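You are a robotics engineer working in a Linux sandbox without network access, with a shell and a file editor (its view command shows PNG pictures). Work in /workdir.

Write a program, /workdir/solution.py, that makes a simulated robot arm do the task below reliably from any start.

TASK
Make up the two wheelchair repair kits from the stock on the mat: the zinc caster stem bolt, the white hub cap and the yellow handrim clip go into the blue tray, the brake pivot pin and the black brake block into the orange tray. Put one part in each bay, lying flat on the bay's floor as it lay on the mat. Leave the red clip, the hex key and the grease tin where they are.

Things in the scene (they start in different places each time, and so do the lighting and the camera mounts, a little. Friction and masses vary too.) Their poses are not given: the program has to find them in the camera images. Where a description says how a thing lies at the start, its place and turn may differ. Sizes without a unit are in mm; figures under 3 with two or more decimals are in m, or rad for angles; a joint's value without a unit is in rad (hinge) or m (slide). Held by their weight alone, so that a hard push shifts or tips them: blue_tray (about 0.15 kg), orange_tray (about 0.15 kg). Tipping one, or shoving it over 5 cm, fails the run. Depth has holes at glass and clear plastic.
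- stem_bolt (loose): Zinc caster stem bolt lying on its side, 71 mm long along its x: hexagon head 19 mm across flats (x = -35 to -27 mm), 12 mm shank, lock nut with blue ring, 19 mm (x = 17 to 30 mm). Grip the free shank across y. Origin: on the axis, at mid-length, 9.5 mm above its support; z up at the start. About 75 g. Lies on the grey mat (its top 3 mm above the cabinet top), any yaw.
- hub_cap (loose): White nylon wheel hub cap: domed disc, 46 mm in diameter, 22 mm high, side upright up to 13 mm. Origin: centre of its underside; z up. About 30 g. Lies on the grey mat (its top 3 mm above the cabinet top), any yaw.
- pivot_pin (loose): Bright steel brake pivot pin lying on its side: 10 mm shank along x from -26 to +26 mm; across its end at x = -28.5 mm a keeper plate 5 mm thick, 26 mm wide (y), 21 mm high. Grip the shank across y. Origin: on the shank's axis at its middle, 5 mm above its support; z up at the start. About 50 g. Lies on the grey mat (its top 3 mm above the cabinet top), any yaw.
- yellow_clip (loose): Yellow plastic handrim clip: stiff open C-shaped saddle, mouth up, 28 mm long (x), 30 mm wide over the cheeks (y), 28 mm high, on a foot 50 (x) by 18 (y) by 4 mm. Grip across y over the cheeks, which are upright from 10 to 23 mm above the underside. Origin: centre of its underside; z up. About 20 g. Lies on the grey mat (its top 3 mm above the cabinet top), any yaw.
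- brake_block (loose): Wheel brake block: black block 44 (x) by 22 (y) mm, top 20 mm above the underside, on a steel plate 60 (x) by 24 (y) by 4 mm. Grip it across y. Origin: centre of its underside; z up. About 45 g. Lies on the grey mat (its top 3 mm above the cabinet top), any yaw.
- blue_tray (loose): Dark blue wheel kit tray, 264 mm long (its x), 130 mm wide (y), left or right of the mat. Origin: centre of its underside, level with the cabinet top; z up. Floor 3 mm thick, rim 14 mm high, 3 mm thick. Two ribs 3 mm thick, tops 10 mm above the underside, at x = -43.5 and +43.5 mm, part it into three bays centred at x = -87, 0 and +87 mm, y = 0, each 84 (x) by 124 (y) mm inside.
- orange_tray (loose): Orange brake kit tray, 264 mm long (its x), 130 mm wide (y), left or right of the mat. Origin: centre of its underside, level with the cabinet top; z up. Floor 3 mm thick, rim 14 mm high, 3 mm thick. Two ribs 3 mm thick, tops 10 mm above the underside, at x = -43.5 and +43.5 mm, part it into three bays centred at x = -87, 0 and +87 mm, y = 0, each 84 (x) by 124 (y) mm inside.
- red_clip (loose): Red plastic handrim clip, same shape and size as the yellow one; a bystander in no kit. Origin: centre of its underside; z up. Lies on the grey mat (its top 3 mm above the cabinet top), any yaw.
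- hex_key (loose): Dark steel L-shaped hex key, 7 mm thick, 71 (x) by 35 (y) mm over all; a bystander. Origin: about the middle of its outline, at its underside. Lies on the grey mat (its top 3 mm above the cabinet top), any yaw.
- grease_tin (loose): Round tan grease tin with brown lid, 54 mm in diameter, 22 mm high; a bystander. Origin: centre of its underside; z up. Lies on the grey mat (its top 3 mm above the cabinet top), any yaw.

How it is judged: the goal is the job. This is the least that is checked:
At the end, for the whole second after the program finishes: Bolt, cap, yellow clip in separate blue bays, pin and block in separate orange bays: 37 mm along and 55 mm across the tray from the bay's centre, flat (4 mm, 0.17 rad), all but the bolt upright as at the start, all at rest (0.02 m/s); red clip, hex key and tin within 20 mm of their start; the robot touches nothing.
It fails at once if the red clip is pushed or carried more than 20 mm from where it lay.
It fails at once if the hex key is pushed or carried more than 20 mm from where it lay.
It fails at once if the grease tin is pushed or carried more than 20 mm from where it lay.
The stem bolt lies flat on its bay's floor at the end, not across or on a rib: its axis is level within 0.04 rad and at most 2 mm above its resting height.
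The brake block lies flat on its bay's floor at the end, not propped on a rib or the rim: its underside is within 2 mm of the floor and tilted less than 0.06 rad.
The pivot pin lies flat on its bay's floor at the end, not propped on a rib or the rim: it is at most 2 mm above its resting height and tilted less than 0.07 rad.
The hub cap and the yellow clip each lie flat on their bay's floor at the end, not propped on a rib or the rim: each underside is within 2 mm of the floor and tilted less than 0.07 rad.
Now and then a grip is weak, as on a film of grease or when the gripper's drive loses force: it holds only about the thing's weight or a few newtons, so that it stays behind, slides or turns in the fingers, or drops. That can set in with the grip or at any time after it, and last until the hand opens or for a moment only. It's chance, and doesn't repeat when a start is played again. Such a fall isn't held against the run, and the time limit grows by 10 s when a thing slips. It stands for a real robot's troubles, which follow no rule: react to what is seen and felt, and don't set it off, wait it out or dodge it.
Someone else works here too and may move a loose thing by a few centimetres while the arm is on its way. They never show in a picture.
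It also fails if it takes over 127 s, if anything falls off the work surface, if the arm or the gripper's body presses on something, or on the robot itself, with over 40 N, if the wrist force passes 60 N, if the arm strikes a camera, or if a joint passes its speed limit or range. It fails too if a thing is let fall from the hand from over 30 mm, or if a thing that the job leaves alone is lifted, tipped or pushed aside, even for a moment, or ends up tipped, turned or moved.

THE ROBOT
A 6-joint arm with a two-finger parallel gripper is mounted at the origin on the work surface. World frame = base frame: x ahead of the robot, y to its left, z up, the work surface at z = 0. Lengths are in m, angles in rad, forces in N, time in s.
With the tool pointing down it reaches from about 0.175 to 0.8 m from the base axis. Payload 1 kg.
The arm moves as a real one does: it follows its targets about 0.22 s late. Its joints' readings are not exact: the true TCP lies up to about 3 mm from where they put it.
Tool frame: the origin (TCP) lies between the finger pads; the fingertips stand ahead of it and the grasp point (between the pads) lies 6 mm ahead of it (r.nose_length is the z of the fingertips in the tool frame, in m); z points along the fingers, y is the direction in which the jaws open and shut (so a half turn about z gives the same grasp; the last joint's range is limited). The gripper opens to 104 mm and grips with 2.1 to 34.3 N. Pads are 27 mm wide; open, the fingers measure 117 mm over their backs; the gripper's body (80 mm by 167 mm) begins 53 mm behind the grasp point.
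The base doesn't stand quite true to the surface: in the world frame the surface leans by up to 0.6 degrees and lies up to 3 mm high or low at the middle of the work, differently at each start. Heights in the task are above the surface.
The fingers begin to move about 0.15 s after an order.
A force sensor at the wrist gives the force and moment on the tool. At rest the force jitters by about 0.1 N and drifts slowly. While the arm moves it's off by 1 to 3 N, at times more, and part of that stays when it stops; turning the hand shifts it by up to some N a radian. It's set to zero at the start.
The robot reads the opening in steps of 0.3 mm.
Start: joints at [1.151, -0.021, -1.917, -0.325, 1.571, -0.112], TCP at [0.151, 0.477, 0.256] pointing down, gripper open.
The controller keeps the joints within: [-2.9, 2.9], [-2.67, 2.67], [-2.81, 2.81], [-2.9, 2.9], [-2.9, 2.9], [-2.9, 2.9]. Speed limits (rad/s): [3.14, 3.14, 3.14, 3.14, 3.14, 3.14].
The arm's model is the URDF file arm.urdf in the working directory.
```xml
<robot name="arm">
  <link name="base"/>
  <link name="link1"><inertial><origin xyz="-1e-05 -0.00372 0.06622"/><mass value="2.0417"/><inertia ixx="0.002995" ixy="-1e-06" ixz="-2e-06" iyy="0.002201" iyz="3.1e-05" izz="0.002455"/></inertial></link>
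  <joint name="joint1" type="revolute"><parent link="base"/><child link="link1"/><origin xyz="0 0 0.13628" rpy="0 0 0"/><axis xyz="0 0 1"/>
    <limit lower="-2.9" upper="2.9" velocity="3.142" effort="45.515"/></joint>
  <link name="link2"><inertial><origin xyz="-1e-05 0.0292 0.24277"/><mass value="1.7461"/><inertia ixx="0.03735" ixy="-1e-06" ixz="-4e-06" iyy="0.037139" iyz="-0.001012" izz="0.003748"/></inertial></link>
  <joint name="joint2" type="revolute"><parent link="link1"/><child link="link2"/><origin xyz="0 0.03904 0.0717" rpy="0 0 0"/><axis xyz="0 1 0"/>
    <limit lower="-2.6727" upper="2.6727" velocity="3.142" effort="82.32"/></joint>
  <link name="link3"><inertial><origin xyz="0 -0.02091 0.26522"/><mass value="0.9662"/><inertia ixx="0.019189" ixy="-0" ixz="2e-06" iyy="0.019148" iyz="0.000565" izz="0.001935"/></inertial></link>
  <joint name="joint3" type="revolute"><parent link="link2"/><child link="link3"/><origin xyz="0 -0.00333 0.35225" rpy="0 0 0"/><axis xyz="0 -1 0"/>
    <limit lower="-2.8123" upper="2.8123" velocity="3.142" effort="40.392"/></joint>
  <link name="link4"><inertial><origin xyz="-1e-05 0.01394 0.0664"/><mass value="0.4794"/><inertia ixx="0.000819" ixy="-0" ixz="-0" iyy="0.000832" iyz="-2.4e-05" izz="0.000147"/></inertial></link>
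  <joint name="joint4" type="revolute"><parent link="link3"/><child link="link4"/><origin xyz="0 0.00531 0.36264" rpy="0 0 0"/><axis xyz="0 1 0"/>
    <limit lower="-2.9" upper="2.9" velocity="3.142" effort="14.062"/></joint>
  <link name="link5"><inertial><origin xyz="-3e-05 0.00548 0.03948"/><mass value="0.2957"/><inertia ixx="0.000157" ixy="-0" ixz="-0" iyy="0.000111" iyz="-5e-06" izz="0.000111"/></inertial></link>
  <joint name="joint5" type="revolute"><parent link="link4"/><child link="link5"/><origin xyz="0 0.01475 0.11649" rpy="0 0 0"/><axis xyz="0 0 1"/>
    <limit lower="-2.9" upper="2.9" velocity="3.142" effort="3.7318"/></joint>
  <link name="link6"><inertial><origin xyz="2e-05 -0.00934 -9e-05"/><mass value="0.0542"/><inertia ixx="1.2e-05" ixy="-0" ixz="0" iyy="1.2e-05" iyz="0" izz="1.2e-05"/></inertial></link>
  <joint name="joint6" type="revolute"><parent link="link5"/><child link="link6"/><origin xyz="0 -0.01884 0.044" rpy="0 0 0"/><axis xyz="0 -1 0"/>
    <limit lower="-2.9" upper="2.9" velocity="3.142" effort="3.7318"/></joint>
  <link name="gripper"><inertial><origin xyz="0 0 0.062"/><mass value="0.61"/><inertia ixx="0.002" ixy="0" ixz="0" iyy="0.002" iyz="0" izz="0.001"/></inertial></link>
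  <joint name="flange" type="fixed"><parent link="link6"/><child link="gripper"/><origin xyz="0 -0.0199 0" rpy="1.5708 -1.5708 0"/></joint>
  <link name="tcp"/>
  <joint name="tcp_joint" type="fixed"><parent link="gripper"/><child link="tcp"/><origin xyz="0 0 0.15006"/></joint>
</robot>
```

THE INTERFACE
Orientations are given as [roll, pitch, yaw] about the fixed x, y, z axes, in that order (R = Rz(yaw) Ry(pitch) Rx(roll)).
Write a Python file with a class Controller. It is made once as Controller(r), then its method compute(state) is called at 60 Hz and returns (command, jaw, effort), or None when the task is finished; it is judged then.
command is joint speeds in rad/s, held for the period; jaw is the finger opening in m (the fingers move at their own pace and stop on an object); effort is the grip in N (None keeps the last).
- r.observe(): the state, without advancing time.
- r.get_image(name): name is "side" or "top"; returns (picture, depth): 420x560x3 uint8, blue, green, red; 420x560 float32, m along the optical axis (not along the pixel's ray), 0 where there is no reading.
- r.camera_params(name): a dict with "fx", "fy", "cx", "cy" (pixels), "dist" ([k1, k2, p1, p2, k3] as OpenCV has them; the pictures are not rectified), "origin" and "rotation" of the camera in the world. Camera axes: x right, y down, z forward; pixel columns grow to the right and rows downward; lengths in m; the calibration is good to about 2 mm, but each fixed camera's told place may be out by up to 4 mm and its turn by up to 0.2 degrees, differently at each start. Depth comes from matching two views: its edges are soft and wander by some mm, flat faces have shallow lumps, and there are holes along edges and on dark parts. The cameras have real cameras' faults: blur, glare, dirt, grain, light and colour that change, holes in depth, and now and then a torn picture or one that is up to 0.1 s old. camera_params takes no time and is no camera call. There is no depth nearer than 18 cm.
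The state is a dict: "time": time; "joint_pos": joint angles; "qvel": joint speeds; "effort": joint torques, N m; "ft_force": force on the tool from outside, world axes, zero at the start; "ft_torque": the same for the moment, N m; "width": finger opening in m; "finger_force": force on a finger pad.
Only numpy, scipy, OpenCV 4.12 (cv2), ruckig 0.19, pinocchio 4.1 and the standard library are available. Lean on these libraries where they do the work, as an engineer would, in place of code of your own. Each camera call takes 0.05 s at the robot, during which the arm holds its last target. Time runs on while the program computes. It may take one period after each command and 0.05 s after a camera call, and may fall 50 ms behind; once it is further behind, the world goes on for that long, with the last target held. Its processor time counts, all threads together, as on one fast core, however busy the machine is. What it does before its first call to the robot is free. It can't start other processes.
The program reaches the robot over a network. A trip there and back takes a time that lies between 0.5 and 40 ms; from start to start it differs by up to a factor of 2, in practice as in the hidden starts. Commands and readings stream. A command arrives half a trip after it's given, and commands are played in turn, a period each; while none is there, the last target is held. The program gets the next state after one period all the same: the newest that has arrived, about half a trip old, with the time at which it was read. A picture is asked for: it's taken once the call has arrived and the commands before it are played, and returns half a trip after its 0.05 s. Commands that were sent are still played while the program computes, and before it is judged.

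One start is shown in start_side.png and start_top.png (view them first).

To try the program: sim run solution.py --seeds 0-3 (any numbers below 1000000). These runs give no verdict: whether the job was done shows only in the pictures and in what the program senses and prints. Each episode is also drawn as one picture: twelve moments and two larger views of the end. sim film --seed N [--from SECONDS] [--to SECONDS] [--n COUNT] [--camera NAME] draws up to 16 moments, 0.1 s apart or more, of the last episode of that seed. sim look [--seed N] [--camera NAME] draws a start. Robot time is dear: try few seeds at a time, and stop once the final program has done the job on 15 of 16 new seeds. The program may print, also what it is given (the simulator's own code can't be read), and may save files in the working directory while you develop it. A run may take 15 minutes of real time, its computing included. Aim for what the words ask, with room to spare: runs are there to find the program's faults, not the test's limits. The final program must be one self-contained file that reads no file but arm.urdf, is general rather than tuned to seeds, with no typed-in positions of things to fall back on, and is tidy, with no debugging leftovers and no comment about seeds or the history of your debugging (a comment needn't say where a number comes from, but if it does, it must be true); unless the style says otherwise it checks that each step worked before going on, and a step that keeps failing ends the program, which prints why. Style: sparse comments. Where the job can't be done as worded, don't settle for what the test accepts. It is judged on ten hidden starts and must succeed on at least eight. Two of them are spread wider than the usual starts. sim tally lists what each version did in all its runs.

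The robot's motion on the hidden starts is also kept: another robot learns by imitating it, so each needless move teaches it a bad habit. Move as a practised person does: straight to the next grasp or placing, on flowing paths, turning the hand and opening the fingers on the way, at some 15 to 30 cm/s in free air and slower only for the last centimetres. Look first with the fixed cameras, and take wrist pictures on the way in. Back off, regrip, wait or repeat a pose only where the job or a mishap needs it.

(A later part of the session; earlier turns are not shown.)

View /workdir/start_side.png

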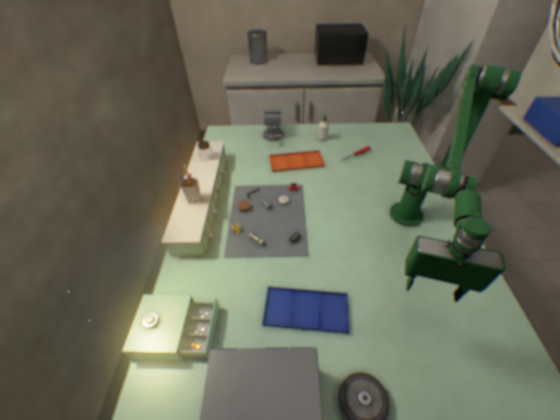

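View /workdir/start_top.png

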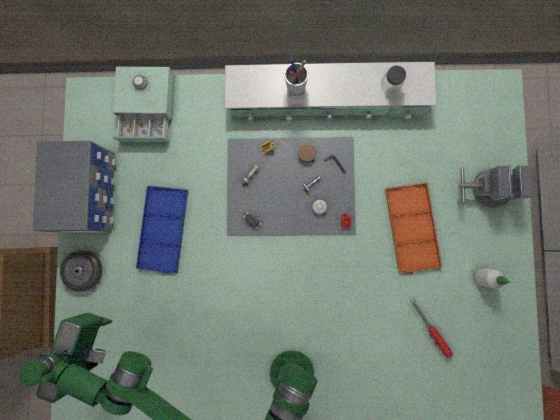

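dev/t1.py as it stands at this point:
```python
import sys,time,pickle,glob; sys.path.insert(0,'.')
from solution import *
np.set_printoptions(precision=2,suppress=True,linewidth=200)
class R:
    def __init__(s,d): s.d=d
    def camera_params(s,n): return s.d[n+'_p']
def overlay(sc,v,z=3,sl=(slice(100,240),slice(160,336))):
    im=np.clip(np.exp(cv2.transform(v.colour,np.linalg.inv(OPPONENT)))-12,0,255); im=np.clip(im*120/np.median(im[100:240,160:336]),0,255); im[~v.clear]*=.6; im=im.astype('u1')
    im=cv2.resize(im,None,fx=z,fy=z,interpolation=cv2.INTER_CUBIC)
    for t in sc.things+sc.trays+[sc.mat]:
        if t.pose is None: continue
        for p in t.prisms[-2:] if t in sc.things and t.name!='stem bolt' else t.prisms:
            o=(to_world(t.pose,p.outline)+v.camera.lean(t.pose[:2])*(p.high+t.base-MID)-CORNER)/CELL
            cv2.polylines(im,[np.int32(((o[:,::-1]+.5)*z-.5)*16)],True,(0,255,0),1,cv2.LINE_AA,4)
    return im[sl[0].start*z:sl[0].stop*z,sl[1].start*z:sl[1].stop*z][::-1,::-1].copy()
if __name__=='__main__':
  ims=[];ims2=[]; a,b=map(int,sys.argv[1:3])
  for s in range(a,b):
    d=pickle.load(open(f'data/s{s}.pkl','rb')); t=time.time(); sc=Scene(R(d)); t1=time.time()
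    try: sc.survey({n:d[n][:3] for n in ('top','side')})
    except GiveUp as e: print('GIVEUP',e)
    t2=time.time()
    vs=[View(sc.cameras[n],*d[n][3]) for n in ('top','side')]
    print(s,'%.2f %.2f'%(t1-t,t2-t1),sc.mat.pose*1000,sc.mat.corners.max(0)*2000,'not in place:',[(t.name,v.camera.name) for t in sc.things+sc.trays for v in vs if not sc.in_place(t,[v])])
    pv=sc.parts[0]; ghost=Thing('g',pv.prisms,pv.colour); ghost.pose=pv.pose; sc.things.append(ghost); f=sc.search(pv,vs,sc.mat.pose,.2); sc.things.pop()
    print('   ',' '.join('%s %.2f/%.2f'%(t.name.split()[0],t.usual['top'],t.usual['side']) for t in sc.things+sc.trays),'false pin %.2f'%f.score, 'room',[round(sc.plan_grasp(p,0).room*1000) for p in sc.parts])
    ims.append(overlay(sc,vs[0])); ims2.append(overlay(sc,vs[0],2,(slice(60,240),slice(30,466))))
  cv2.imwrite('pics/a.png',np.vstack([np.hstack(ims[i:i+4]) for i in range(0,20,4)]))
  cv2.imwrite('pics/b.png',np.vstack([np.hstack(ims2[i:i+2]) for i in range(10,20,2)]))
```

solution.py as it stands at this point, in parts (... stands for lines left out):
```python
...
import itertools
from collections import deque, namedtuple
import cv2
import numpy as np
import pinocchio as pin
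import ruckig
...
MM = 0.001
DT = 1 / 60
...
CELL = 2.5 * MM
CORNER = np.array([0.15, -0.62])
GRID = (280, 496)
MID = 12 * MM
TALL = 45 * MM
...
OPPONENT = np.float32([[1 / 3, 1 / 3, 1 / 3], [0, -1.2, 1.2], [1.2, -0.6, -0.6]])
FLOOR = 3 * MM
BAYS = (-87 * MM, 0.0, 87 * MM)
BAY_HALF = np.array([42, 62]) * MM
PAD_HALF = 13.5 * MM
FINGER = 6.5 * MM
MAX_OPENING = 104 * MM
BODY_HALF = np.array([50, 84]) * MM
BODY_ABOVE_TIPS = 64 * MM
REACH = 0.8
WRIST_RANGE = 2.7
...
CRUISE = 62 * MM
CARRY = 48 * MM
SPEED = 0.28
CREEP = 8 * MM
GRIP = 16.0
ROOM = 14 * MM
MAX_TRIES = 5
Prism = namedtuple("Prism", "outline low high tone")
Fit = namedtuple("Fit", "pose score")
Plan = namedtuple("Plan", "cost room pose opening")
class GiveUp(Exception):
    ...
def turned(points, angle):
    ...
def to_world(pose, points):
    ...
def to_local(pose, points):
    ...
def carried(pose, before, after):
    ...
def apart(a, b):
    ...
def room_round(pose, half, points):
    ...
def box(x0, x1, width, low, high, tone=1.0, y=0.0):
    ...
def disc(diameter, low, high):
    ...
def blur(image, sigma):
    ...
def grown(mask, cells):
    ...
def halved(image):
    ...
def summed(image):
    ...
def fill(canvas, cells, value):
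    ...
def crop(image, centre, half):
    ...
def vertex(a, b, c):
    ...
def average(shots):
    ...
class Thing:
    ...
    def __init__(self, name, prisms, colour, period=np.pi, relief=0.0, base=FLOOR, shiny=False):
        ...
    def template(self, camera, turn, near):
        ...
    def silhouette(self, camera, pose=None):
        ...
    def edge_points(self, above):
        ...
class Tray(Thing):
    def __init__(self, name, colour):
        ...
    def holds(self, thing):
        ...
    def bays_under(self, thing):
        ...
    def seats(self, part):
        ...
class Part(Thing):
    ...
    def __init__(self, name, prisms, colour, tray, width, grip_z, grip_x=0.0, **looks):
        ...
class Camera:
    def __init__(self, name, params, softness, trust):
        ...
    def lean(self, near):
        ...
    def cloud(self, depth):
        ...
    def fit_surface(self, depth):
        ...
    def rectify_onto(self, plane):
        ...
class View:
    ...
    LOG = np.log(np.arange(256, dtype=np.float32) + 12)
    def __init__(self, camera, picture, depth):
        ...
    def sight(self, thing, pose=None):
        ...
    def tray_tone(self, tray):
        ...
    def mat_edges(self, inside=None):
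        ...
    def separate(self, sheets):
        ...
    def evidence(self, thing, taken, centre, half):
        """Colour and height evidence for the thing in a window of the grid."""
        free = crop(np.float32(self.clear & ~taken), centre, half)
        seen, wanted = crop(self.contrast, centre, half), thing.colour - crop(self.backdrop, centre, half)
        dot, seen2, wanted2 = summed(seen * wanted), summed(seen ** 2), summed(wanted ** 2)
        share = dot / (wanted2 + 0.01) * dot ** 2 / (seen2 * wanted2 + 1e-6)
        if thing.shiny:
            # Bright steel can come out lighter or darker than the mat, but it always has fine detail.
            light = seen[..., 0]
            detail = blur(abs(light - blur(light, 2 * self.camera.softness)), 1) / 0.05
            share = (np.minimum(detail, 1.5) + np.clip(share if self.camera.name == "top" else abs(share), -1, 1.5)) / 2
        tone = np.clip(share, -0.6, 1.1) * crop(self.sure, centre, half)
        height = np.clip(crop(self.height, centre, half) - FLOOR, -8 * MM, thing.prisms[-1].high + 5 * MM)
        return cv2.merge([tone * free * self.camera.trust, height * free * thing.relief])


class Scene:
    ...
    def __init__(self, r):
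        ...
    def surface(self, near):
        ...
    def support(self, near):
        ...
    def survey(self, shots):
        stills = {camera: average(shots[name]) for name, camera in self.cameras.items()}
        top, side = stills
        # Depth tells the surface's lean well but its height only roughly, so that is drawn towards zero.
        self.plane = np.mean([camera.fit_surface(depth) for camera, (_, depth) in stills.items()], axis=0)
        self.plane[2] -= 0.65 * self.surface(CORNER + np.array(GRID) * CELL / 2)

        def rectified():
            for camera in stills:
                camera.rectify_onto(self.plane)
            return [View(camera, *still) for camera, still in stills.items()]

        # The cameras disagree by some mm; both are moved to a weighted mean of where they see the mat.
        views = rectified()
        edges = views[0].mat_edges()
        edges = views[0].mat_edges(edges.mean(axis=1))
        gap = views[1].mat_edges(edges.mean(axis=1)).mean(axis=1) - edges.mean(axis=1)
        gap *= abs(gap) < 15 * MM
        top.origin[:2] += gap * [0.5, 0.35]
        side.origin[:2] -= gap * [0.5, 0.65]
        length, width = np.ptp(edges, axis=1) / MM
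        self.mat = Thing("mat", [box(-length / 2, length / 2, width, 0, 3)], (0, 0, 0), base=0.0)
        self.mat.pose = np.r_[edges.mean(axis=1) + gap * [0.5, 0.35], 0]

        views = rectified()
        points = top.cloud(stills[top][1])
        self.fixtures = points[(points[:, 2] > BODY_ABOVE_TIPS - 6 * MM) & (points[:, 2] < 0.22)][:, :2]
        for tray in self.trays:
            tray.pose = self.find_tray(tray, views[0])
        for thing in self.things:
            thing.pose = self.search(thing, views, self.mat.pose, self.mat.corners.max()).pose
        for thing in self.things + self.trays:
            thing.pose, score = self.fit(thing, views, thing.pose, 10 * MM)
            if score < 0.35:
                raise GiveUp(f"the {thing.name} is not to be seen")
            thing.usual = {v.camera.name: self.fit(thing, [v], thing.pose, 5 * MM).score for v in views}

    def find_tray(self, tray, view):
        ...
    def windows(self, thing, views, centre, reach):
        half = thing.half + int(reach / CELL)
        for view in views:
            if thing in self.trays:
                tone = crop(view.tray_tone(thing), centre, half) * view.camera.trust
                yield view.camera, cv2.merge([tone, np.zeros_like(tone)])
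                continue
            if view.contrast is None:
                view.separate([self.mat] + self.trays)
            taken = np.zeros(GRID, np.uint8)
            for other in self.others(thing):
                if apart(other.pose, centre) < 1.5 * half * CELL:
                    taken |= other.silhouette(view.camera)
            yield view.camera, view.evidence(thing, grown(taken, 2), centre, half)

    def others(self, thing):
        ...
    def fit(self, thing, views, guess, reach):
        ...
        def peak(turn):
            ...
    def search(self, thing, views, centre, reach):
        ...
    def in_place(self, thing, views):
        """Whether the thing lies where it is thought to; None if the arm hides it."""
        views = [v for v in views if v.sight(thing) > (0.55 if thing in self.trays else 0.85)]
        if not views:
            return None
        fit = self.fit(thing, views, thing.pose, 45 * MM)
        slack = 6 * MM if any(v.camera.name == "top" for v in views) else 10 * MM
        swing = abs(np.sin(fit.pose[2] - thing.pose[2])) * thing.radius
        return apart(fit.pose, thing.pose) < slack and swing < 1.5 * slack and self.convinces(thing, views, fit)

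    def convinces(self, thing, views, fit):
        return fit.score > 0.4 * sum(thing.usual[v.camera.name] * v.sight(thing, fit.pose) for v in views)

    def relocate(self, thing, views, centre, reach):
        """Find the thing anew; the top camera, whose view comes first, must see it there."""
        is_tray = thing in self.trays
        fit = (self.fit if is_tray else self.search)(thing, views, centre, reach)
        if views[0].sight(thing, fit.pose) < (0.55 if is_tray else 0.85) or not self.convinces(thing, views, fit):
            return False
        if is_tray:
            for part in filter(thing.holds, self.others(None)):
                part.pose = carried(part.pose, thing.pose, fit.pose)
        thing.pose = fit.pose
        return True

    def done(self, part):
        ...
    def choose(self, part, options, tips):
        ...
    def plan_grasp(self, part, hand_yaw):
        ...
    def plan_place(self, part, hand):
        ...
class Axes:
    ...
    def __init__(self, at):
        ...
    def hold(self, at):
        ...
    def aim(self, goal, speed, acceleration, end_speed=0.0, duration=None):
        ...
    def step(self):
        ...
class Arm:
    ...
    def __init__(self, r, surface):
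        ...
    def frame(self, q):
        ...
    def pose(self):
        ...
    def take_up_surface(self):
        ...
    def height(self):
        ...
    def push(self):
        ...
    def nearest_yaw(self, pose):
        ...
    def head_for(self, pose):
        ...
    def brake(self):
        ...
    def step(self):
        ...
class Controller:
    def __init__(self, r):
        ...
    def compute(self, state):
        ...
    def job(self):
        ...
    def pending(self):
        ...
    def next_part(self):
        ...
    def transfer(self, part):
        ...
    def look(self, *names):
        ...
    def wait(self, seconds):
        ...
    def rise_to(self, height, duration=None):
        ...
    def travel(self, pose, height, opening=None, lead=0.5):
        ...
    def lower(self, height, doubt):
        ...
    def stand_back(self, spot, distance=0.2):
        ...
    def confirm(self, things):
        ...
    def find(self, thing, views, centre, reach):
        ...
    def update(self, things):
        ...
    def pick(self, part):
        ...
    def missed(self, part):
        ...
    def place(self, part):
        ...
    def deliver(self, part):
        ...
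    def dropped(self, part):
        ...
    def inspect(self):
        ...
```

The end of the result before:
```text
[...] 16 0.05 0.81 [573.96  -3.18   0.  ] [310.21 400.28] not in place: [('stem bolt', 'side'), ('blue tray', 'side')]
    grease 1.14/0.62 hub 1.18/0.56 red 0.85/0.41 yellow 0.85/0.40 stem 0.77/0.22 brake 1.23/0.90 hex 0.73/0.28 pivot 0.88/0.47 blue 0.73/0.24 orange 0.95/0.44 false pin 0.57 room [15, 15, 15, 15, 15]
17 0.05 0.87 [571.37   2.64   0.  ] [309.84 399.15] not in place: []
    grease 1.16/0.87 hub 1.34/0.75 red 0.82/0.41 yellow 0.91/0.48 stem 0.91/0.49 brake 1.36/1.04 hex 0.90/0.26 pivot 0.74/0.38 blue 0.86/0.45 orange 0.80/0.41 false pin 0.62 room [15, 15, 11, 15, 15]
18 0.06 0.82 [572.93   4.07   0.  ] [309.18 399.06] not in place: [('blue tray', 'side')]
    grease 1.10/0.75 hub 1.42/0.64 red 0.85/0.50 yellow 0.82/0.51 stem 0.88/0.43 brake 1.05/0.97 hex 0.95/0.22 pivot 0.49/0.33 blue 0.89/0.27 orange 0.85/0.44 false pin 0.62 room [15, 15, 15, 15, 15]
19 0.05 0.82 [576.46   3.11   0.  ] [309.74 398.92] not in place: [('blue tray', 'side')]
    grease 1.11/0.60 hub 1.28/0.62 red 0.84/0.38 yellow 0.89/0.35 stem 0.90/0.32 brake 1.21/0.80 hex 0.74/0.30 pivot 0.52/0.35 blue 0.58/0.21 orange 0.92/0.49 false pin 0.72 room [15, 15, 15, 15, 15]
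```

```bash
cd /workdir; cat > dev/t2.py <<'E'
import sys; sys.path.insert(0,'dev')
from t1 import *
rows=[]
for s in (1,5,12,13,19,0):
    d=pickle.load(open(f'data/s{s}.pkl','rb')); sc=Scene(R(d)); sc.survey({n:d[n][:3] for n in ('top','side')})
    vs=[View(sc.cameras[n],*d[n][3]) for n in ('top','side')]; pv=sc.parts[0]
    row=[]
    for cam,e in sc.windows(pv,vs,sc.mat.pose,.2):
        row.append(cv2.resize(np.clip(80+e[...,0]/cam.trust*150,0,255).astype('u1'),(400,400))[::-1,::-1][40:360])
    row.append(cv2.resize(np.clip(128+vs[1].tray_tone(sc.trays[0])*250,0,255).astype('u1'),(567,320))[::-1,::-1])
    ghost=Thing('g',pv.prisms,pv.colour); ghost.pose=pv.pose; sc.things.append(ghost); f=sc.search(pv,vs,sc.mat.pose,.2); print(s,f,pv.pose, sc.fit(sc.trays[0],vs[1:],sc.trays[0].pose,.045).pose*1e3,sc.trays[0].pose*1e3)
    rows.append(np.hstack(row))
cv2.imwrite('pics/b.png',np.vstack(rows))
E
python3 dev/t2.py
```

View /workdir/pics/b.png

```text
1 Fit(pose=array([ 0.76, -0.11,  2.99]), score=0.596084713935852) [0.47 0.11 3.41] [ 413.38 -384.22  171.28] [ 414.61 -375.25  175.91]
5 Fit(pose=array([0.77, 0.13, 3.13]), score=0.6907442212104797) [0.56 0.   1.44] [ 459.15 -457.28 3066.31] [ 458.69 -447.23 3053.29]
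12 Fit(pose=array([ 0.77, -0.11,  2.72]), score=0.6866015195846558) [0.47 0.14 2.98] [ 558.63 -335.2  3021.14] [ 560.63 -322.19 3008.33]
13 Fit(pose=array([0.77, 0.13, 3.22]), score=0.7299827933311462) [ 0.6  -0.07  2.27] [ 587.64 -327.34 3058.21] [ 587.18 -326.21 3044.57]
19 Fit(pose=array([0.77, 0.  , 3.15]), score=0.7228404879570007) [ 0.58 -0.15  3.56] [ 517.59 -425.57 2973.12] [ 521.54 -408.57 2973.94]
0 Fit(pose=array([0.77, 0.01, 3.  ]), score=0.559318482875824) [ 0.5  -0.12  3.51] [ 434.82  335.85 2951.39] [ 435.16  338.07 2949.98]
```

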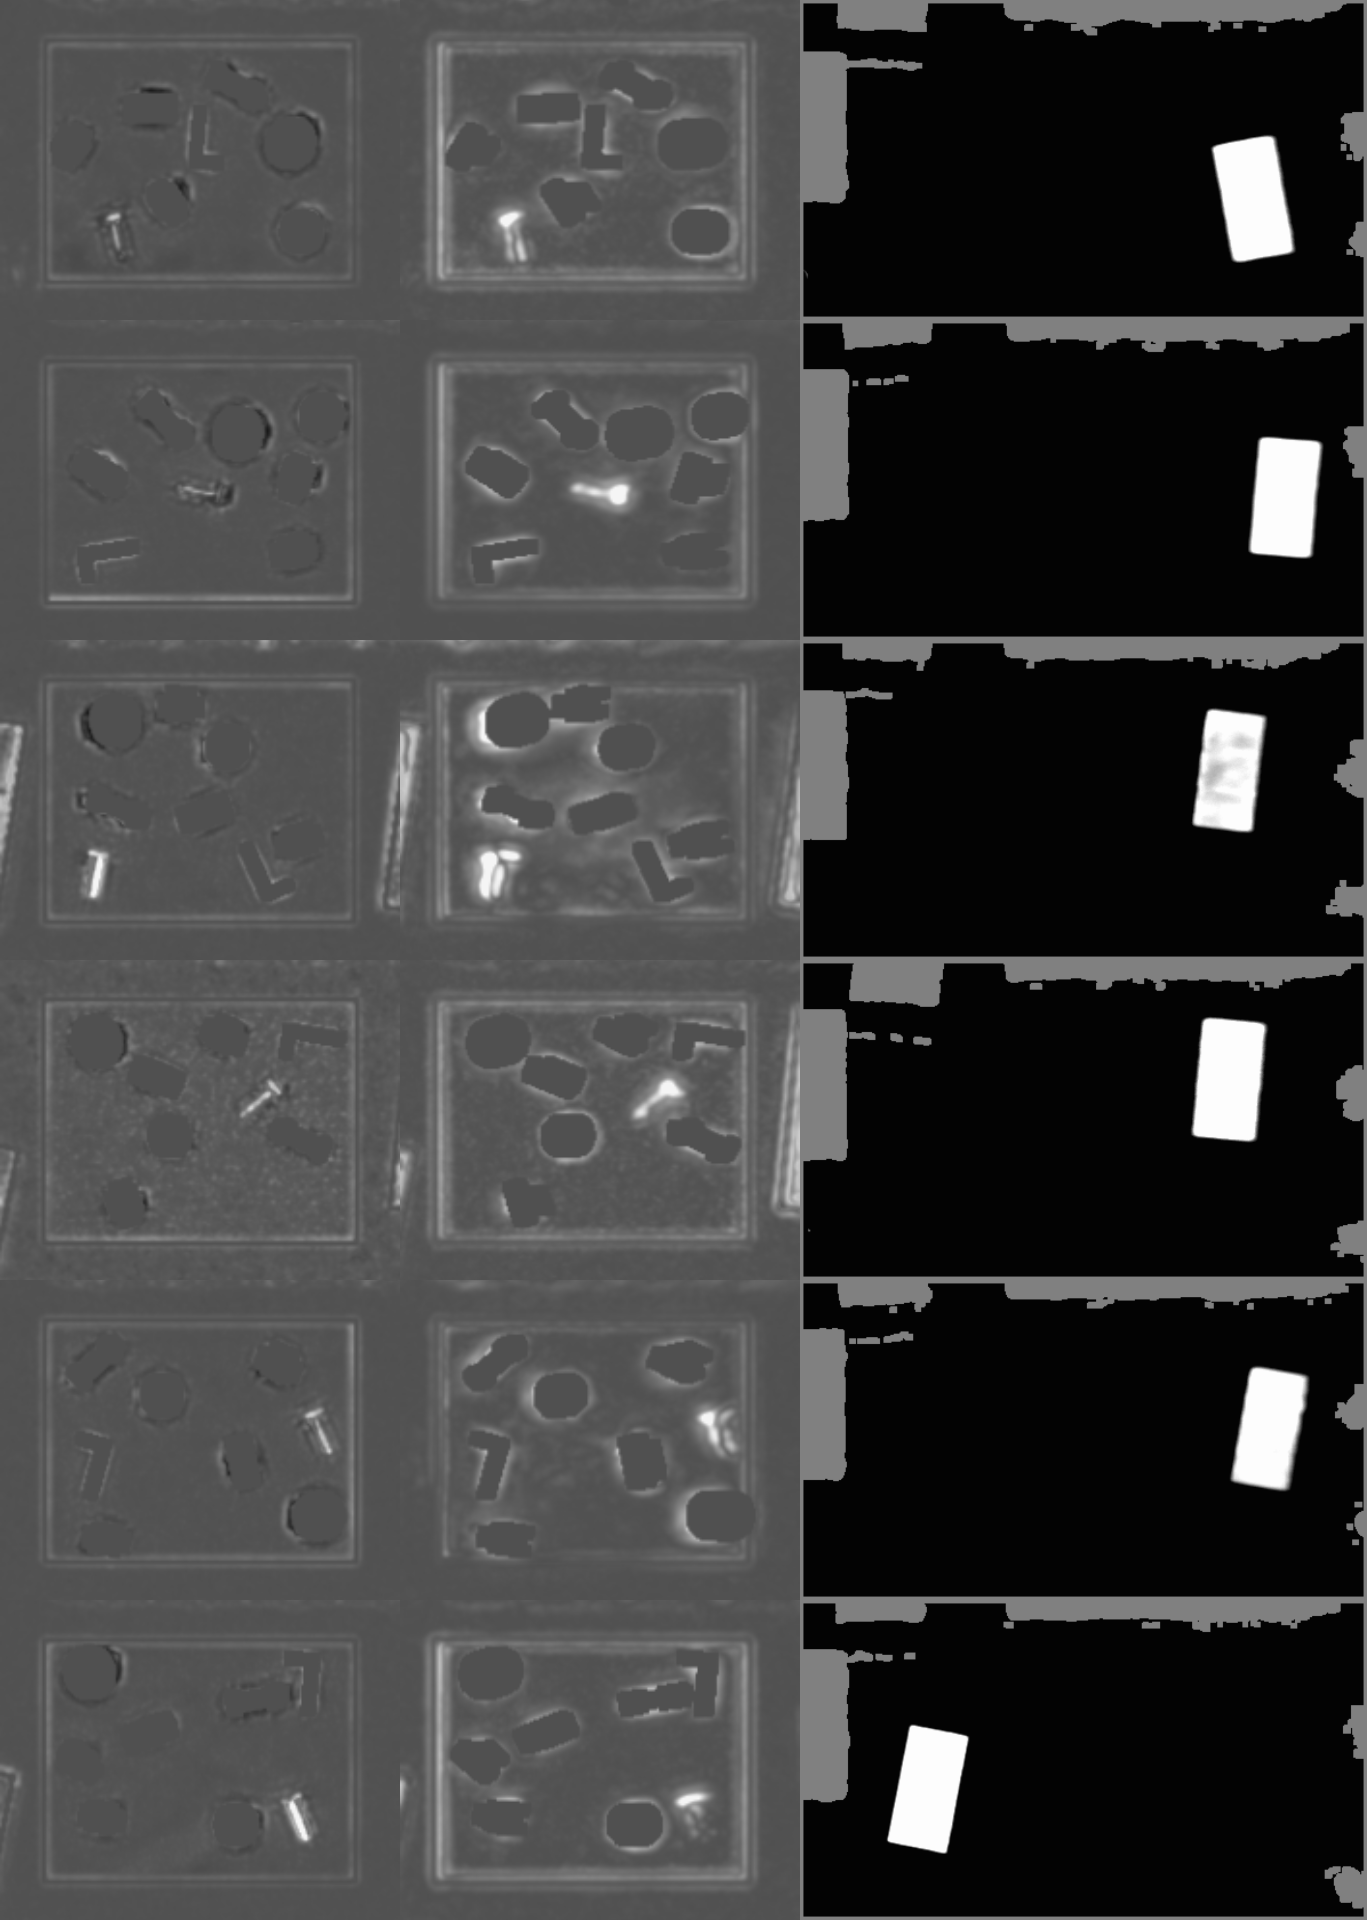

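```bash
cd /workdir; python3 - <<'E'
s=open('solution.py').read()
def rep(a,b):
    global s
    assert s.count(a)==1,(s.count(a),a); s=s.replace(a,b)
rep("""            light = seen[..., 0]
""","""            light = seen[..., 0] * sure
""")
rep("""        free = crop(np.float32(self.clear & ~taken), centre, half)
""","""        free, sure = crop(np.float32(self.clear & ~taken), centre, half), crop(self.sure, centre, half)
""")
rep("np.clip(share, -0.6, 1.1) * crop(self.sure, centre, half)","np.clip(share, -0.6, 1.1) * sure")
rep("""            tray.pose = self.find_tray(tray, views[0])
""","""            tray.pose = self.find_tray(tray, views[0])
        for view in views:
            sheets = sum(sheet.silhouette(view.camera) for sheet in [self.mat] + self.trays)
            view.camera.clutter = grown((view.height > 10 * MM) & ~grown(sheets, 8), 4)
""")
rep("""        for view in views:
            if thing in self.trays:
                tone = crop(view.tray_tone(thing), centre, half) * view.camera.trust
                yield view.camera, cv2.merge([tone, np.zeros_like(tone)])
                continue
""","""        for view in views:
            if thing in self.trays:
                tone = crop(view.tray_tone(thing), centre, half)
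                yield view.camera, cv2.merge([tone, np.zeros_like(tone)])
                break
""")
rep("grown(taken, 2), centre","grown(taken, 2) | view.camera.clutter, centre")
rep("""        views = [v for v in views if v.sight(thing) > (0.55 if thing in self.trays else 0.85)]
""","""        views = [v for v in self.useful(thing, views) if self.shows(v, thing, thing.pose)]
""")
rep("""    def convinces(self, thing, views, fit):
""","""    def useful(self, thing, views):
        return views[:1] if thing in self.trays else views

    def shows(self, view, thing, pose):
        return view.sight(thing, pose) > (0.4 if thing in self.trays else 0.85)

    def convinces(self, thing, views, fit):
""")
rep("""        is_tray = thing in self.trays
""","""        is_tray, views = thing in self.trays, self.useful(thing, views)
""")
rep("views[0].sight(thing, fit.pose) < (0.55 if is_tray else 0.85) or not","not self.shows(views[0], thing, fit.pose) or not")
rep("5 * MM).score for v in views}","5 * MM).score for v in self.useful(thing, views)}")
open('solution.py','w').write(s)
E
sed -i "s/for t in sc.things+sc.trays for v in vs if/for t in sc.things+sc.trays for v in sc.useful(t,vs) if/; s/t.usual\['side'\]/t.usual.get('side',0)/" dev/t1.py
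OPENBLAS_NUM_THREADS=1 python3 dev/t1.py 0 20 | sed 's/grease.*pivot/pivot/'
cat > dev/tail.py <<'E'

import pickle as _p, time as _t, builtins as _b
_Base=Controller
class _R:
    def __init__(s,r): s.r=r; s.ims=[]; s.nose_length=r.nose_length; s.t=0
    def get_image(s,n):
        x=s.r.get_image(n); s.ims.append((s.t,n,x)); return x
    def __getattr__(s,n): return getattr(s.r,n)
class Controller(_Base):
    def __init__(s,r):
        s.R=_R(r); s.log=[]; s.ev=[]
        globals()['print']=lambda *a: _b.print('%.2f'%s.R.t,*a)
        super().__init__(s.R)
        sc=s.scene
        for nm in ('in_place','relocate'):
            def w(f=getattr(sc,nm),nm=nm):
                def g(th,views,*a):
                    o=f(th,views,*a); s.ev.append((s.R.t,nm,th.name,[v.camera.name for v in views],o,th.pose.copy()))
                    if nm=='relocate' or o is not None and not o: print(nm,th.name,[(v.camera.name,round(v.sight(th),2)) for v in views],o,np.round(th.pose,3))
                    return o
                return g
            setattr(sc,nm,w())
    def lower(s,h,d):
        o=yield from super().lower(h,d)
        s.ev.append((s.R.t,'lower',h,d,o))
        if d or o is not None: print('lower %.1f+-%.0f ->'%(h*1e3,d*1e3),o and round(o*1e3,1))
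        return o
    def pick(s,p):
        s.ev.append((s.R.t,'pick',p.name))
        o=yield from super().pick(p); print('pick',p.name,o,'w %.1f f %.1f'%(s.arm.state['width']*1e3,s.arm.state['finger_force']),np.round(s.arm.level.at,3)); return o
    def compute(s,st):
        s.R.t=st['time']; t=_t.process_time(); o=super().compute(st); a=s.arm
        s.log.append(dict(st,cpu=_t.process_time()-t,cmd=np.r_[a.level.at,a.height],jaw=a.jaw,reached=a.reached,hand=s.scene.in_hand and s.scene.in_hand.name,p=a.frame(np.array(st['joint_pos'])).translation.copy()))
        if len(s.log)==1: s.first={t.name:t.pose.copy() for t in s.scene.things+s.scene.trays if t.pose is not None}
        if o is None:
            f='data/run_%d_%d.pkl'%(_t.time()*1000,len(s.log))
            for p in s.scene.parts: _b.print('  ',p.name,np.round(to_local(p.tray.pose,to_world(p.pose,[p.grip_x,0]))*1e3),round(float(np.cos(p.pose[2]-p.tray.pose[2])),2),end='')
            _b.print()
            _p.dump(dict(log=s.log,ims=s.R.ims,ev=s.ev,first=s.first,**{n+'_p':s.R.camera_params(n) for n in ('top','side')}),open(f,'wb')); _b.print(f)
        return o
E
cat > dev/run.sh <<'E'
cat solution.py dev/tail.py $2 > dev/logged.py
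sim run dev/logged.py --seeds $1 > /tmp/out.txt; cat /tmp/out.txt | tee -a data/all.txt
awk '/^seed/{s=$2; sub(":","",s)} /data\/run_/{print "mv "$1" data/r"s".pkl"}' /tmp/out.txt | sh
E
sh dev/run.sh 2-3
```

```text
0 0.06 0.83 [573.8    2.31   0.  ] [310.55 400.45] not in place: []
    pivot 0.84/0.29 blue 0.71/0.00 orange 0.95/0.00 false pin 0.24 room [15, 15, 15, 15, 15]
1 0.06 0.86 [571.56   6.12   0.  ] [309.52 399.  ] not in place: []
    pivot 0.41/0.36 blue 0.94/0.00 orange 0.86/0.00 false pin 0.21 room [15, 15, 15, 15, 15]
2 0.05 0.82 [579.05   3.38   0.  ] [310.5  400.31] not in place: []
    pivot 0.77/0.31 blue 0.88/0.00 orange 0.95/0.00 false pin 0.21 room [15, 15, 15, 15, 15]
3 0.05 0.86 [572.81  -0.3    0.  ] [310.08 399.11] not in place: []
    pivot 0.74/0.38 blue 0.91/0.00 orange 0.95/0.00 false pin 0.34 room [15, 11, 15, 15, 15]
4 0.05 0.81 [571.98   0.59   0.  ] [309.67 399.95] not in place: []
    pivot 0.47/0.41 blue 0.90/0.00 orange 0.95/0.00 false pin 0.23 room [15, 15, 15, 15, 13]
5 0.05 0.71 [572.62   1.7    0.  ] [308.98 398.75] not in place: []
    pivot 0.27/0.50 blue 0.84/0.00 orange 0.84/0.00 false pin 0.27 room [15, 15, 15, 15, 15]
6 0.04 0.60 [572.93  -0.08   0.  ] [310.45 400.69] not in place: []
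    pivot 0.63/0.51 blue 0.94/0.00 orange 0.92/0.00 false pin 0.27 room [12, 15, 15, 13, 14]
7 0.04 0.59 [572.99   0.15   0.  ] [310.44 399.62] not in place: []
    pivot 0.57/0.33 blue 0.90/0.00 orange 0.88/0.00 false pin 0.31 room [15, 15, 15, 15, 15]
8 0.04 0.66 [572.76  -1.92   0.  ] [310.37 400.3 ] not in place: []
    pivot 0.84/0.35 blue 0.95/0.00 orange 0.93/0.00 false pin 0.25 room [15, 15, 15, 15, 15]
9 0.05 0.86 [576.38   4.64   0.  ] [309.23 398.86] not in place: []
    pivot 0.69/0.33 blue 0.89/0.00 orange 0.73/0.00 false pin 0.23 room [15, 15, 15, 15, 15]
10 0.04 0.68 [572.98   1.93   0.  ] [310.49 400.15] not in place: []
    pivot 0.85/0.48 blue 0.89/0.00 orange 0.95/0.00 false pin 0.23 room [15, 11, 15, 15, 15]
11 0.05 0.80 [572.37   1.18   0.  ] [307.89 398.04] not in place: []
    pivot 0.52/0.36 blue 0.68/0.00 orange 0.65/0.00 false pin 0.28 room [15, 15, 15, 15, 15]
12 0.04 0.77 [573.81   3.16   0.  ] [309.63 398.94] not in place: [('stem bolt', 'side')]
    pivot 0.91/0.40 blue 0.80/0.00 orange 0.91/0.00 false pin 0.33 room [15, 15, 15, 15, 15]
13 0.05 0.79 [573.05   1.61   0.  ] [311.18 400.69] not in place: []
    pivot 0.58/0.46 blue 0.88/0.00 orange 0.53/0.00 false pin 0.21 room [13, 15, 15, 15, 15]
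14 0.05 0.80 [572.02   3.54   0.  ] [310.26 400.37] not in place: []
    pivot 0.69/0.32 blue 0.81/0.00 orange 0.88/0.00 false pin 0.32 room [15, 15, 15, 15, 15]
15 0.04 0.71 [570.43   4.34   0.  ] [309.55 399.69] not in place: []
    pivot 0.82/0.27 blue 0.90/0.00 orange 0.84/0.00 false pin 0.29 room [15, 15, 15, 15, 15]
16 0.04 0.74 [573.96  -3.18   0.  ] [310.21 400.28] not in place: [('stem bolt', 'side')]
    pivot 0.88/0.47 blue 0.74/0.00 orange 0.95/0.00 false pin 0.31 room [15, 15, 15, 15, 15]
17 0.04 0.77 [571.37   2.64   0.  ] [309.84 399.15] not in place: []
    pivot 0.74/0.38 blue 0.86/0.00 orange 0.81/0.00 false pin 0.20 room [15, 15, 11, 15, 15]
18 0.04 0.76 [572.93   4.07   0.  ] [309.18 399.06] not in place: []
    pivot 0.49/0.33 blue 0.89/0.00 orange 0.86/0.00 false pin 0.33 room [15, 15, 15, 15, 15]
19 0.04 0.76 [576.46   3.11   0.  ] [309.74 398.92] not in place: []
    pivot 0.52/0.35 blue 0.59/0.00 orange 0.93/0.00 false pin 0.30 room [15, 15, 15, 15, 15]
seed 2: stopped at 40.35 s: the program stopped with an error, or used up its computing time (40.35 s, 0.45 s of it while the program computed)
  peaks (forces smoothed over 0.04 s; joint_speed as a share of its limit): {'wrist_N': 10.49, 'joint_speed': 0.5}; upsets: ['stem_bolt was moved 19 mm at 2.6 s']
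  printed:
    Traceback (most recent call last):
      File "/workdir/dev/logged.py", line 937, in compute
        _p.dump(dict(log=s.log,ims=s.R.ims,ev=s.ev,first=s.first,**{n+'_p':s.R.camera_params(n) for n in ('top','side')}),open(f,'wb')); _b.print(f)
        ~~~~~~~^^^^^^^^^^^^^^^^^^^^^^^^^^^^^^^^^^^^^^^^^^^^^^^^^^^^^^^^^^^^^^^^^^^^^^^^^^^^^^^^^^^^^^^^^^^^^^^^^^^^^^^^^^^^^^^^^^^^^^^^
    OSError: [Errno 27] File too large
    4.89 lower 3.0+-6 -> 2.2
    5.24 pick pivot pin True w 9.6 f 16.2 [0.587 0.039 0.059]
    8.69 lower 3.7+-3 -> 1.1
    8.82 in_place stem bolt [('top', 1.0)] False [0.562 0.111 2.747]
    11.28 in_place orange tray [('top', 1.0)] False [ 0.528 -0.364  2.964]
    11.55 pick brake block True w 21.9 f 16.0 [ 0.46  -0.026  1.522]
    13.00 in_place orange tray [('top', 0.81)] False [ 0.528 -0.364  2.964]
    13.00 in_place orange tray [('top', 0.81), ('side', 0.63)] False [ 0.528 -0.364  2.964]
    14.33 lower 8.7+-3 -> 9.6
    14.47 in_place stem bolt [('top', 1.0)] False [0.562 0.111 2.747]
    16.53 in_place stem bolt [('top', 0.95)] False [0.562 0.111 2.747]
    16.53 in_place stem bolt [('top', 0.95), ('side', 1.0)] False [0.562 0.111 2.747]
    17.47 in_place orange tray [('top', 1.0)] False [ 0.528 -0.364  2.964]
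    17.48 in_place brake block [('top', 1.0)] False [ 0.443 -0.349  1.393]
    18.02 The stem bolt was not where the fingers met it.
    19.65 relocate stem bolt [('top', 1.0), ('side', 1.0)] True [0.583 0.108 2.624]
    19.65 pick stem bolt False w 41.9 f 0.0 [0.365 0.072 2.747]
    22.12 lower 2.2+-3 -> 2.2
    22.21 in_place orange tray [('top', 1.0)] False [ 0.528 -0.364  2.964]
    22.23 in_place brake block [('top', 1.0)] False [ 0.443 -0.349  1.393]
    22.48 pick stem bolt True w 11.5 f 16.0 [0.588 0.105 2.624]
    25.44 lower 5.7+-3 -> None
    27.86 in_place orange tray [('top', 1.0)] False [ 0.528 -0.364  2.964]
    27.88 in_place brake block [('top', 1.0)] False [ 0.443 -0.349  1.393]
    27.89 in_place stem bolt [('top', 1.0)] False [0.6   0.362 1.406]
    28.12 pick hub cap True w 44.9 f 16.0 [0.487 0.085 1.406]
    30.82 lower 6.2+-3 -> 6.3
    34.13 in_place orange tray [('top', 1.0)] False [ 0.528 -0.364  2.964]
    34.15 in_place brake block [('top', 1.0)] False [ 0.443 -0.349  1.393]
    34.17 in_place stem bolt [('top', 1.0)] False [0.6   0.362 1.406]
    34.18 in_place hub cap [('top', 1.0)] False [0.514 0.372 0.097]
    34.40 pick yellow clip True w 29.9 f 16.0 [ 0.602 -0.162  0.708]
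    38.00 lower 8.2+-3 -> 9.4
    39.73 in_place orange tray [('top', 1.0), ('side', 1.0)] False [ 0.528 -0.364  2.964]
    39.73 relocate orange tray [('top', 1.0), ('side', 1.0)] True [ 0.52  -0.363  2.971]
    39.73 in_place pivot pin [('top', 1.0), ('side', 1.0)] False [ 0.52  -0.366  4.542]
    39.73 relocate pivot pin [('top', 1.0), ('side', 1.0)] True [ 0.53  -0.371  4.57 ]
    39.73 in_place brake block [('top', 1.0), ('side', 1.0)] False [ 0.435 -0.348  1.4  ]
    39.73 relocate brake block [('top', 1.0), ('side', 1.0)] True [ 0.453 -0.342  1.39 ]
    39.73 in_place stem bolt [('top', 1.0), ('side', 1.0)] False [0.6   0.362 1.406]
    39.73 relocate stem bolt [('top', 1.0), ('side', 1.0)] True [0.609 0.375 1.422]
    39.73 in_place yellow clip [('top', 1.0), ('side', 1.0)] False [0.428 0.386 1.406]
    39.73 relocate yellow clip [('top', 1.0), ('side', 1.0)] True [0.433 0.379 1.411]
    39.73 Both kits are made up.
       pivot pin [-11.   4.] -0.03   brake block [70. -9.] -0.01   stem bolt [-93. -14.] 0.02   hub cap [ 0. -0.] -0.97   yellow clip [81.  5.] 0.0
seed 3: ran (41.38 s, 0.65 s of it while the program computed)
  peaks (forces smoothed over 0.04 s; joint_speed as a share of its limit): {'wrist_N': 23.71, 'joint_speed': 0.37}; upsets: ['stem_bolt was moved 25 mm at 2.3 s']
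  printed:
    5.53 lower 3.0+-6 -> -0.6
    5.88 pick pivot pin True w 9.6 f 16.0 [ 0.58  -0.075  2.469]
    9.50 lower 0.9+-3 -> -0.9
    9.63 in_place stem bolt [('top', 1.0)] False [0.477 0.037 0.995]
    12.33 in_place pivot pin [('top', 1.0)] False [0.496 0.392 1.433]
    12.55 pick brake block True w 21.9 f 15.8 [0.622 0.01  1.483]
    15.63 lower 5.9+-3 -> 7.8
    15.77 in_place stem bolt [('top', 1.0)] False [0.477 0.037 0.995]
    17.47 in_place stem bolt [('top', 1.0)] False [0.477 0.037 0.995]
    17.47 in_place stem bolt [('top', 1.0), ('side', 0.04)] False [0.477 0.037 0.995]
    18.44 in_place pivot pin [('top', 1.0)] False [0.496 0.392 1.433]
    19.12 The stem bolt was not where the fingers met it.
    20.73 relocate stem bolt [('top', 1.0), ('side', 1.0)] True [0.481 0.055 1.079]
    20.73 pick stem bolt False w 41.9 f 0.0 [0.278 0.022 0.995]
    23.07 lower -0.6+-3 -> -0.1
    23.18 in_place pivot pin [('top', 1.0)] False [0.496 0.392 1.433]
    23.43 pick stem bolt True w 11.5 f 16.0 [0.479 0.05  1.079]
    26.93 lower 2.9+-3 -> None
    29.35 in_place pivot pin [('top', 1.0)] False [0.496 0.392 1.433]
    29.60 pick hub cap True w 45.2 f 16.0 [ 0.687 -0.153  1.605]
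    32.12 lower 3.4+-3 -> 3.3
    34.63 in_place pivot pin [('top', 1.0)] False [0.496 0.392 1.433]
    34.88 pick yellow clip True w 30.1 f 15.9 [ 0.683 -0.048 -0.512]
    38.05 lower 5.4+-3 -> 5.6
    39.78 Both kits are made up.
       pivot pin [-87.  -0.] 0.0   brake block [-0.  0.] 0.0   stem bolt [-0.  0.] -0.0   hub cap [87.  0.] -0.97   yellow clip [-87.  -0.] -0.0
    data/run_1799222545453_2266.pkl
seed 2 drawn, picture: /workdir/pics/film_23_2.png
seed 3 drawn, picture: /workdir/pics/film_23_3.png
2 run
```

View /workdir/pics/film_23_2.png

```bash
cd /workdir; ls -la data | tail -30; rm -f data/run_*
```

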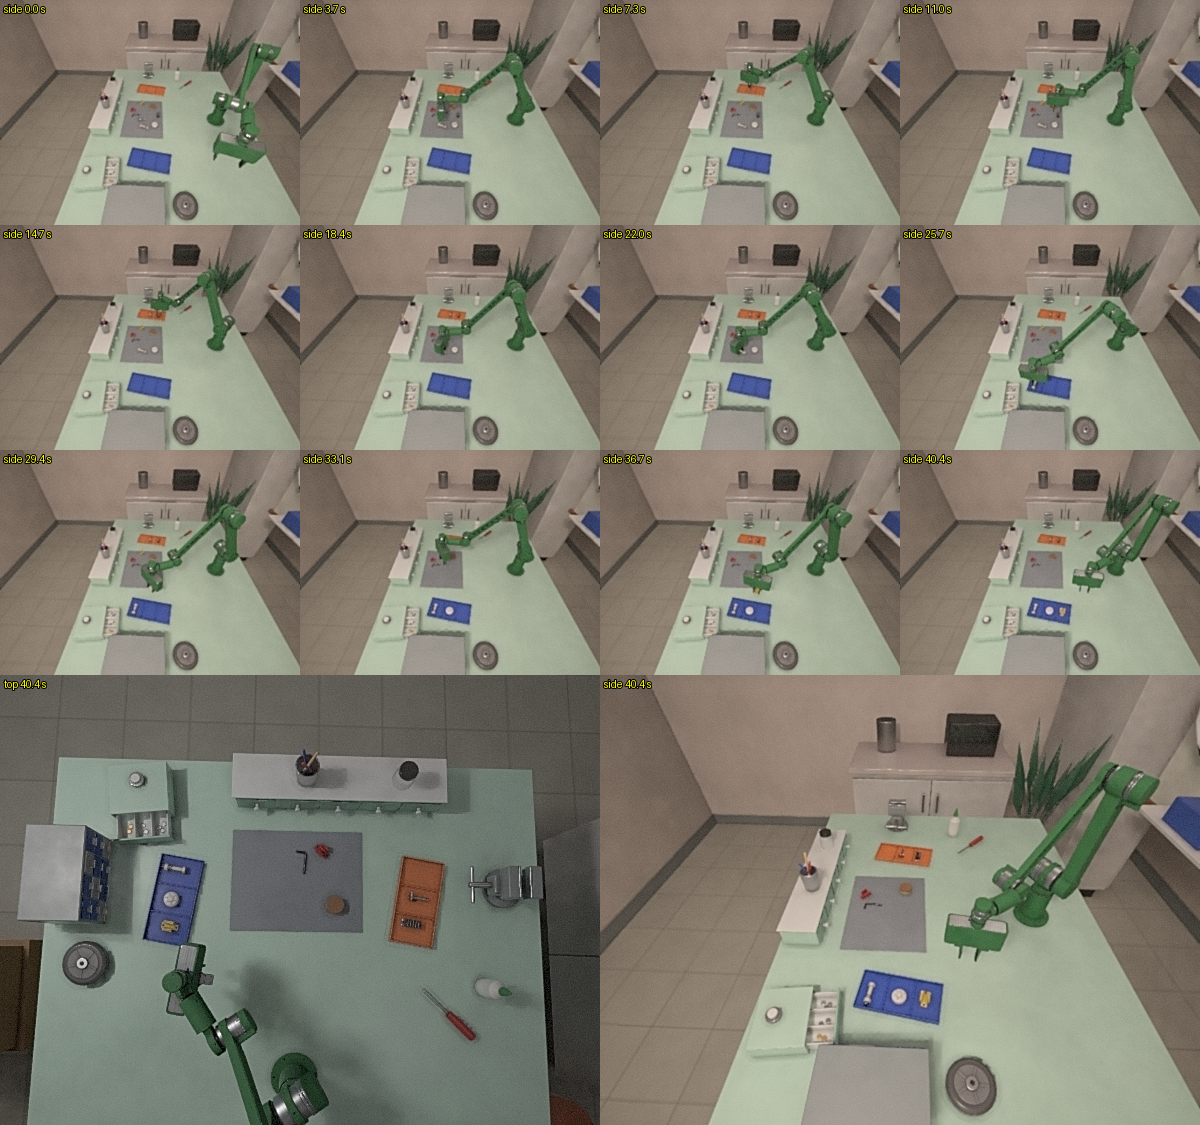

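```text
total 412972
drwxr-xr-x 2 agent agent     4096 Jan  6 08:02 .
drwxr-xr-x 5 agent agent     4096 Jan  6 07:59 ..
-rw-r--r-- 1 agent agent     5836 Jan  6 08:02 all.txt
-rw-r--r-- 1 agent agent 10269585 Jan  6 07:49 dyn.pkl
-rw-r--r-- 1 agent agent 55601037 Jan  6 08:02 r3.pkl
-rw-r--r-- 1 agent agent 67108864 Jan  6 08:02 run_1799222552269_2260.pkl
-rw-r--r-- 1 agent agent 19759257 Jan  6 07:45 s0.pkl
-rw-r--r-- 1 agent agent 19759257 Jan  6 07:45 s1.pkl
-rw-r--r-- 1 agent agent 13173237 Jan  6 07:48 s10.pkl
-rw-r--r-- 1 agent agent 13173237 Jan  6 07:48 s11.pkl
-rw-r--r-- 1 agent agent 13173237 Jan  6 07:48 s12.pkl
-rw-r--r-- 1 agent agent 13173237 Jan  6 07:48 s13.pkl
-rw-r--r-- 1 agent agent 13173237 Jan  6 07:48 s14.pkl
-rw-r--r-- 1 agent agent 13173237 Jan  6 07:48 s15.pkl
-rw-r--r-- 1 agent agent 13173237 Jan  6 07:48 s16.pkl
-rw-r--r-- 1 agent agent 13173237 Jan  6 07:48 s17.pkl
-rw-r--r-- 1 agent agent 13173237 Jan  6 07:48 s18.pkl
-rw-r--r-- 1 agent agent 13173237 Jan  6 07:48 s19.pkl
-rw-r--r-- 1 agent agent 19759257 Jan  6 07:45 s2.pkl
-rw-r--r-- 1 agent agent 19759257 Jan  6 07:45 s3.pkl
-rw-r--r-- 1 agent agent 13173237 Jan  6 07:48 s4.pkl
-rw-r--r-- 1 agent agent 13173237 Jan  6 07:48 s5.pkl
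-rw-r--r-- 1 agent agent 13173237 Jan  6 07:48 s6.pkl
-rw-r--r-- 1 agent agent 13173237 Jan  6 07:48 s7.pkl
-rw-r--r-- 1 agent agent 13173237 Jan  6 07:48 s8.pkl
-rw-r--r-- 1 agent agent 13173237 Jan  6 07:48 s9.pkl
```

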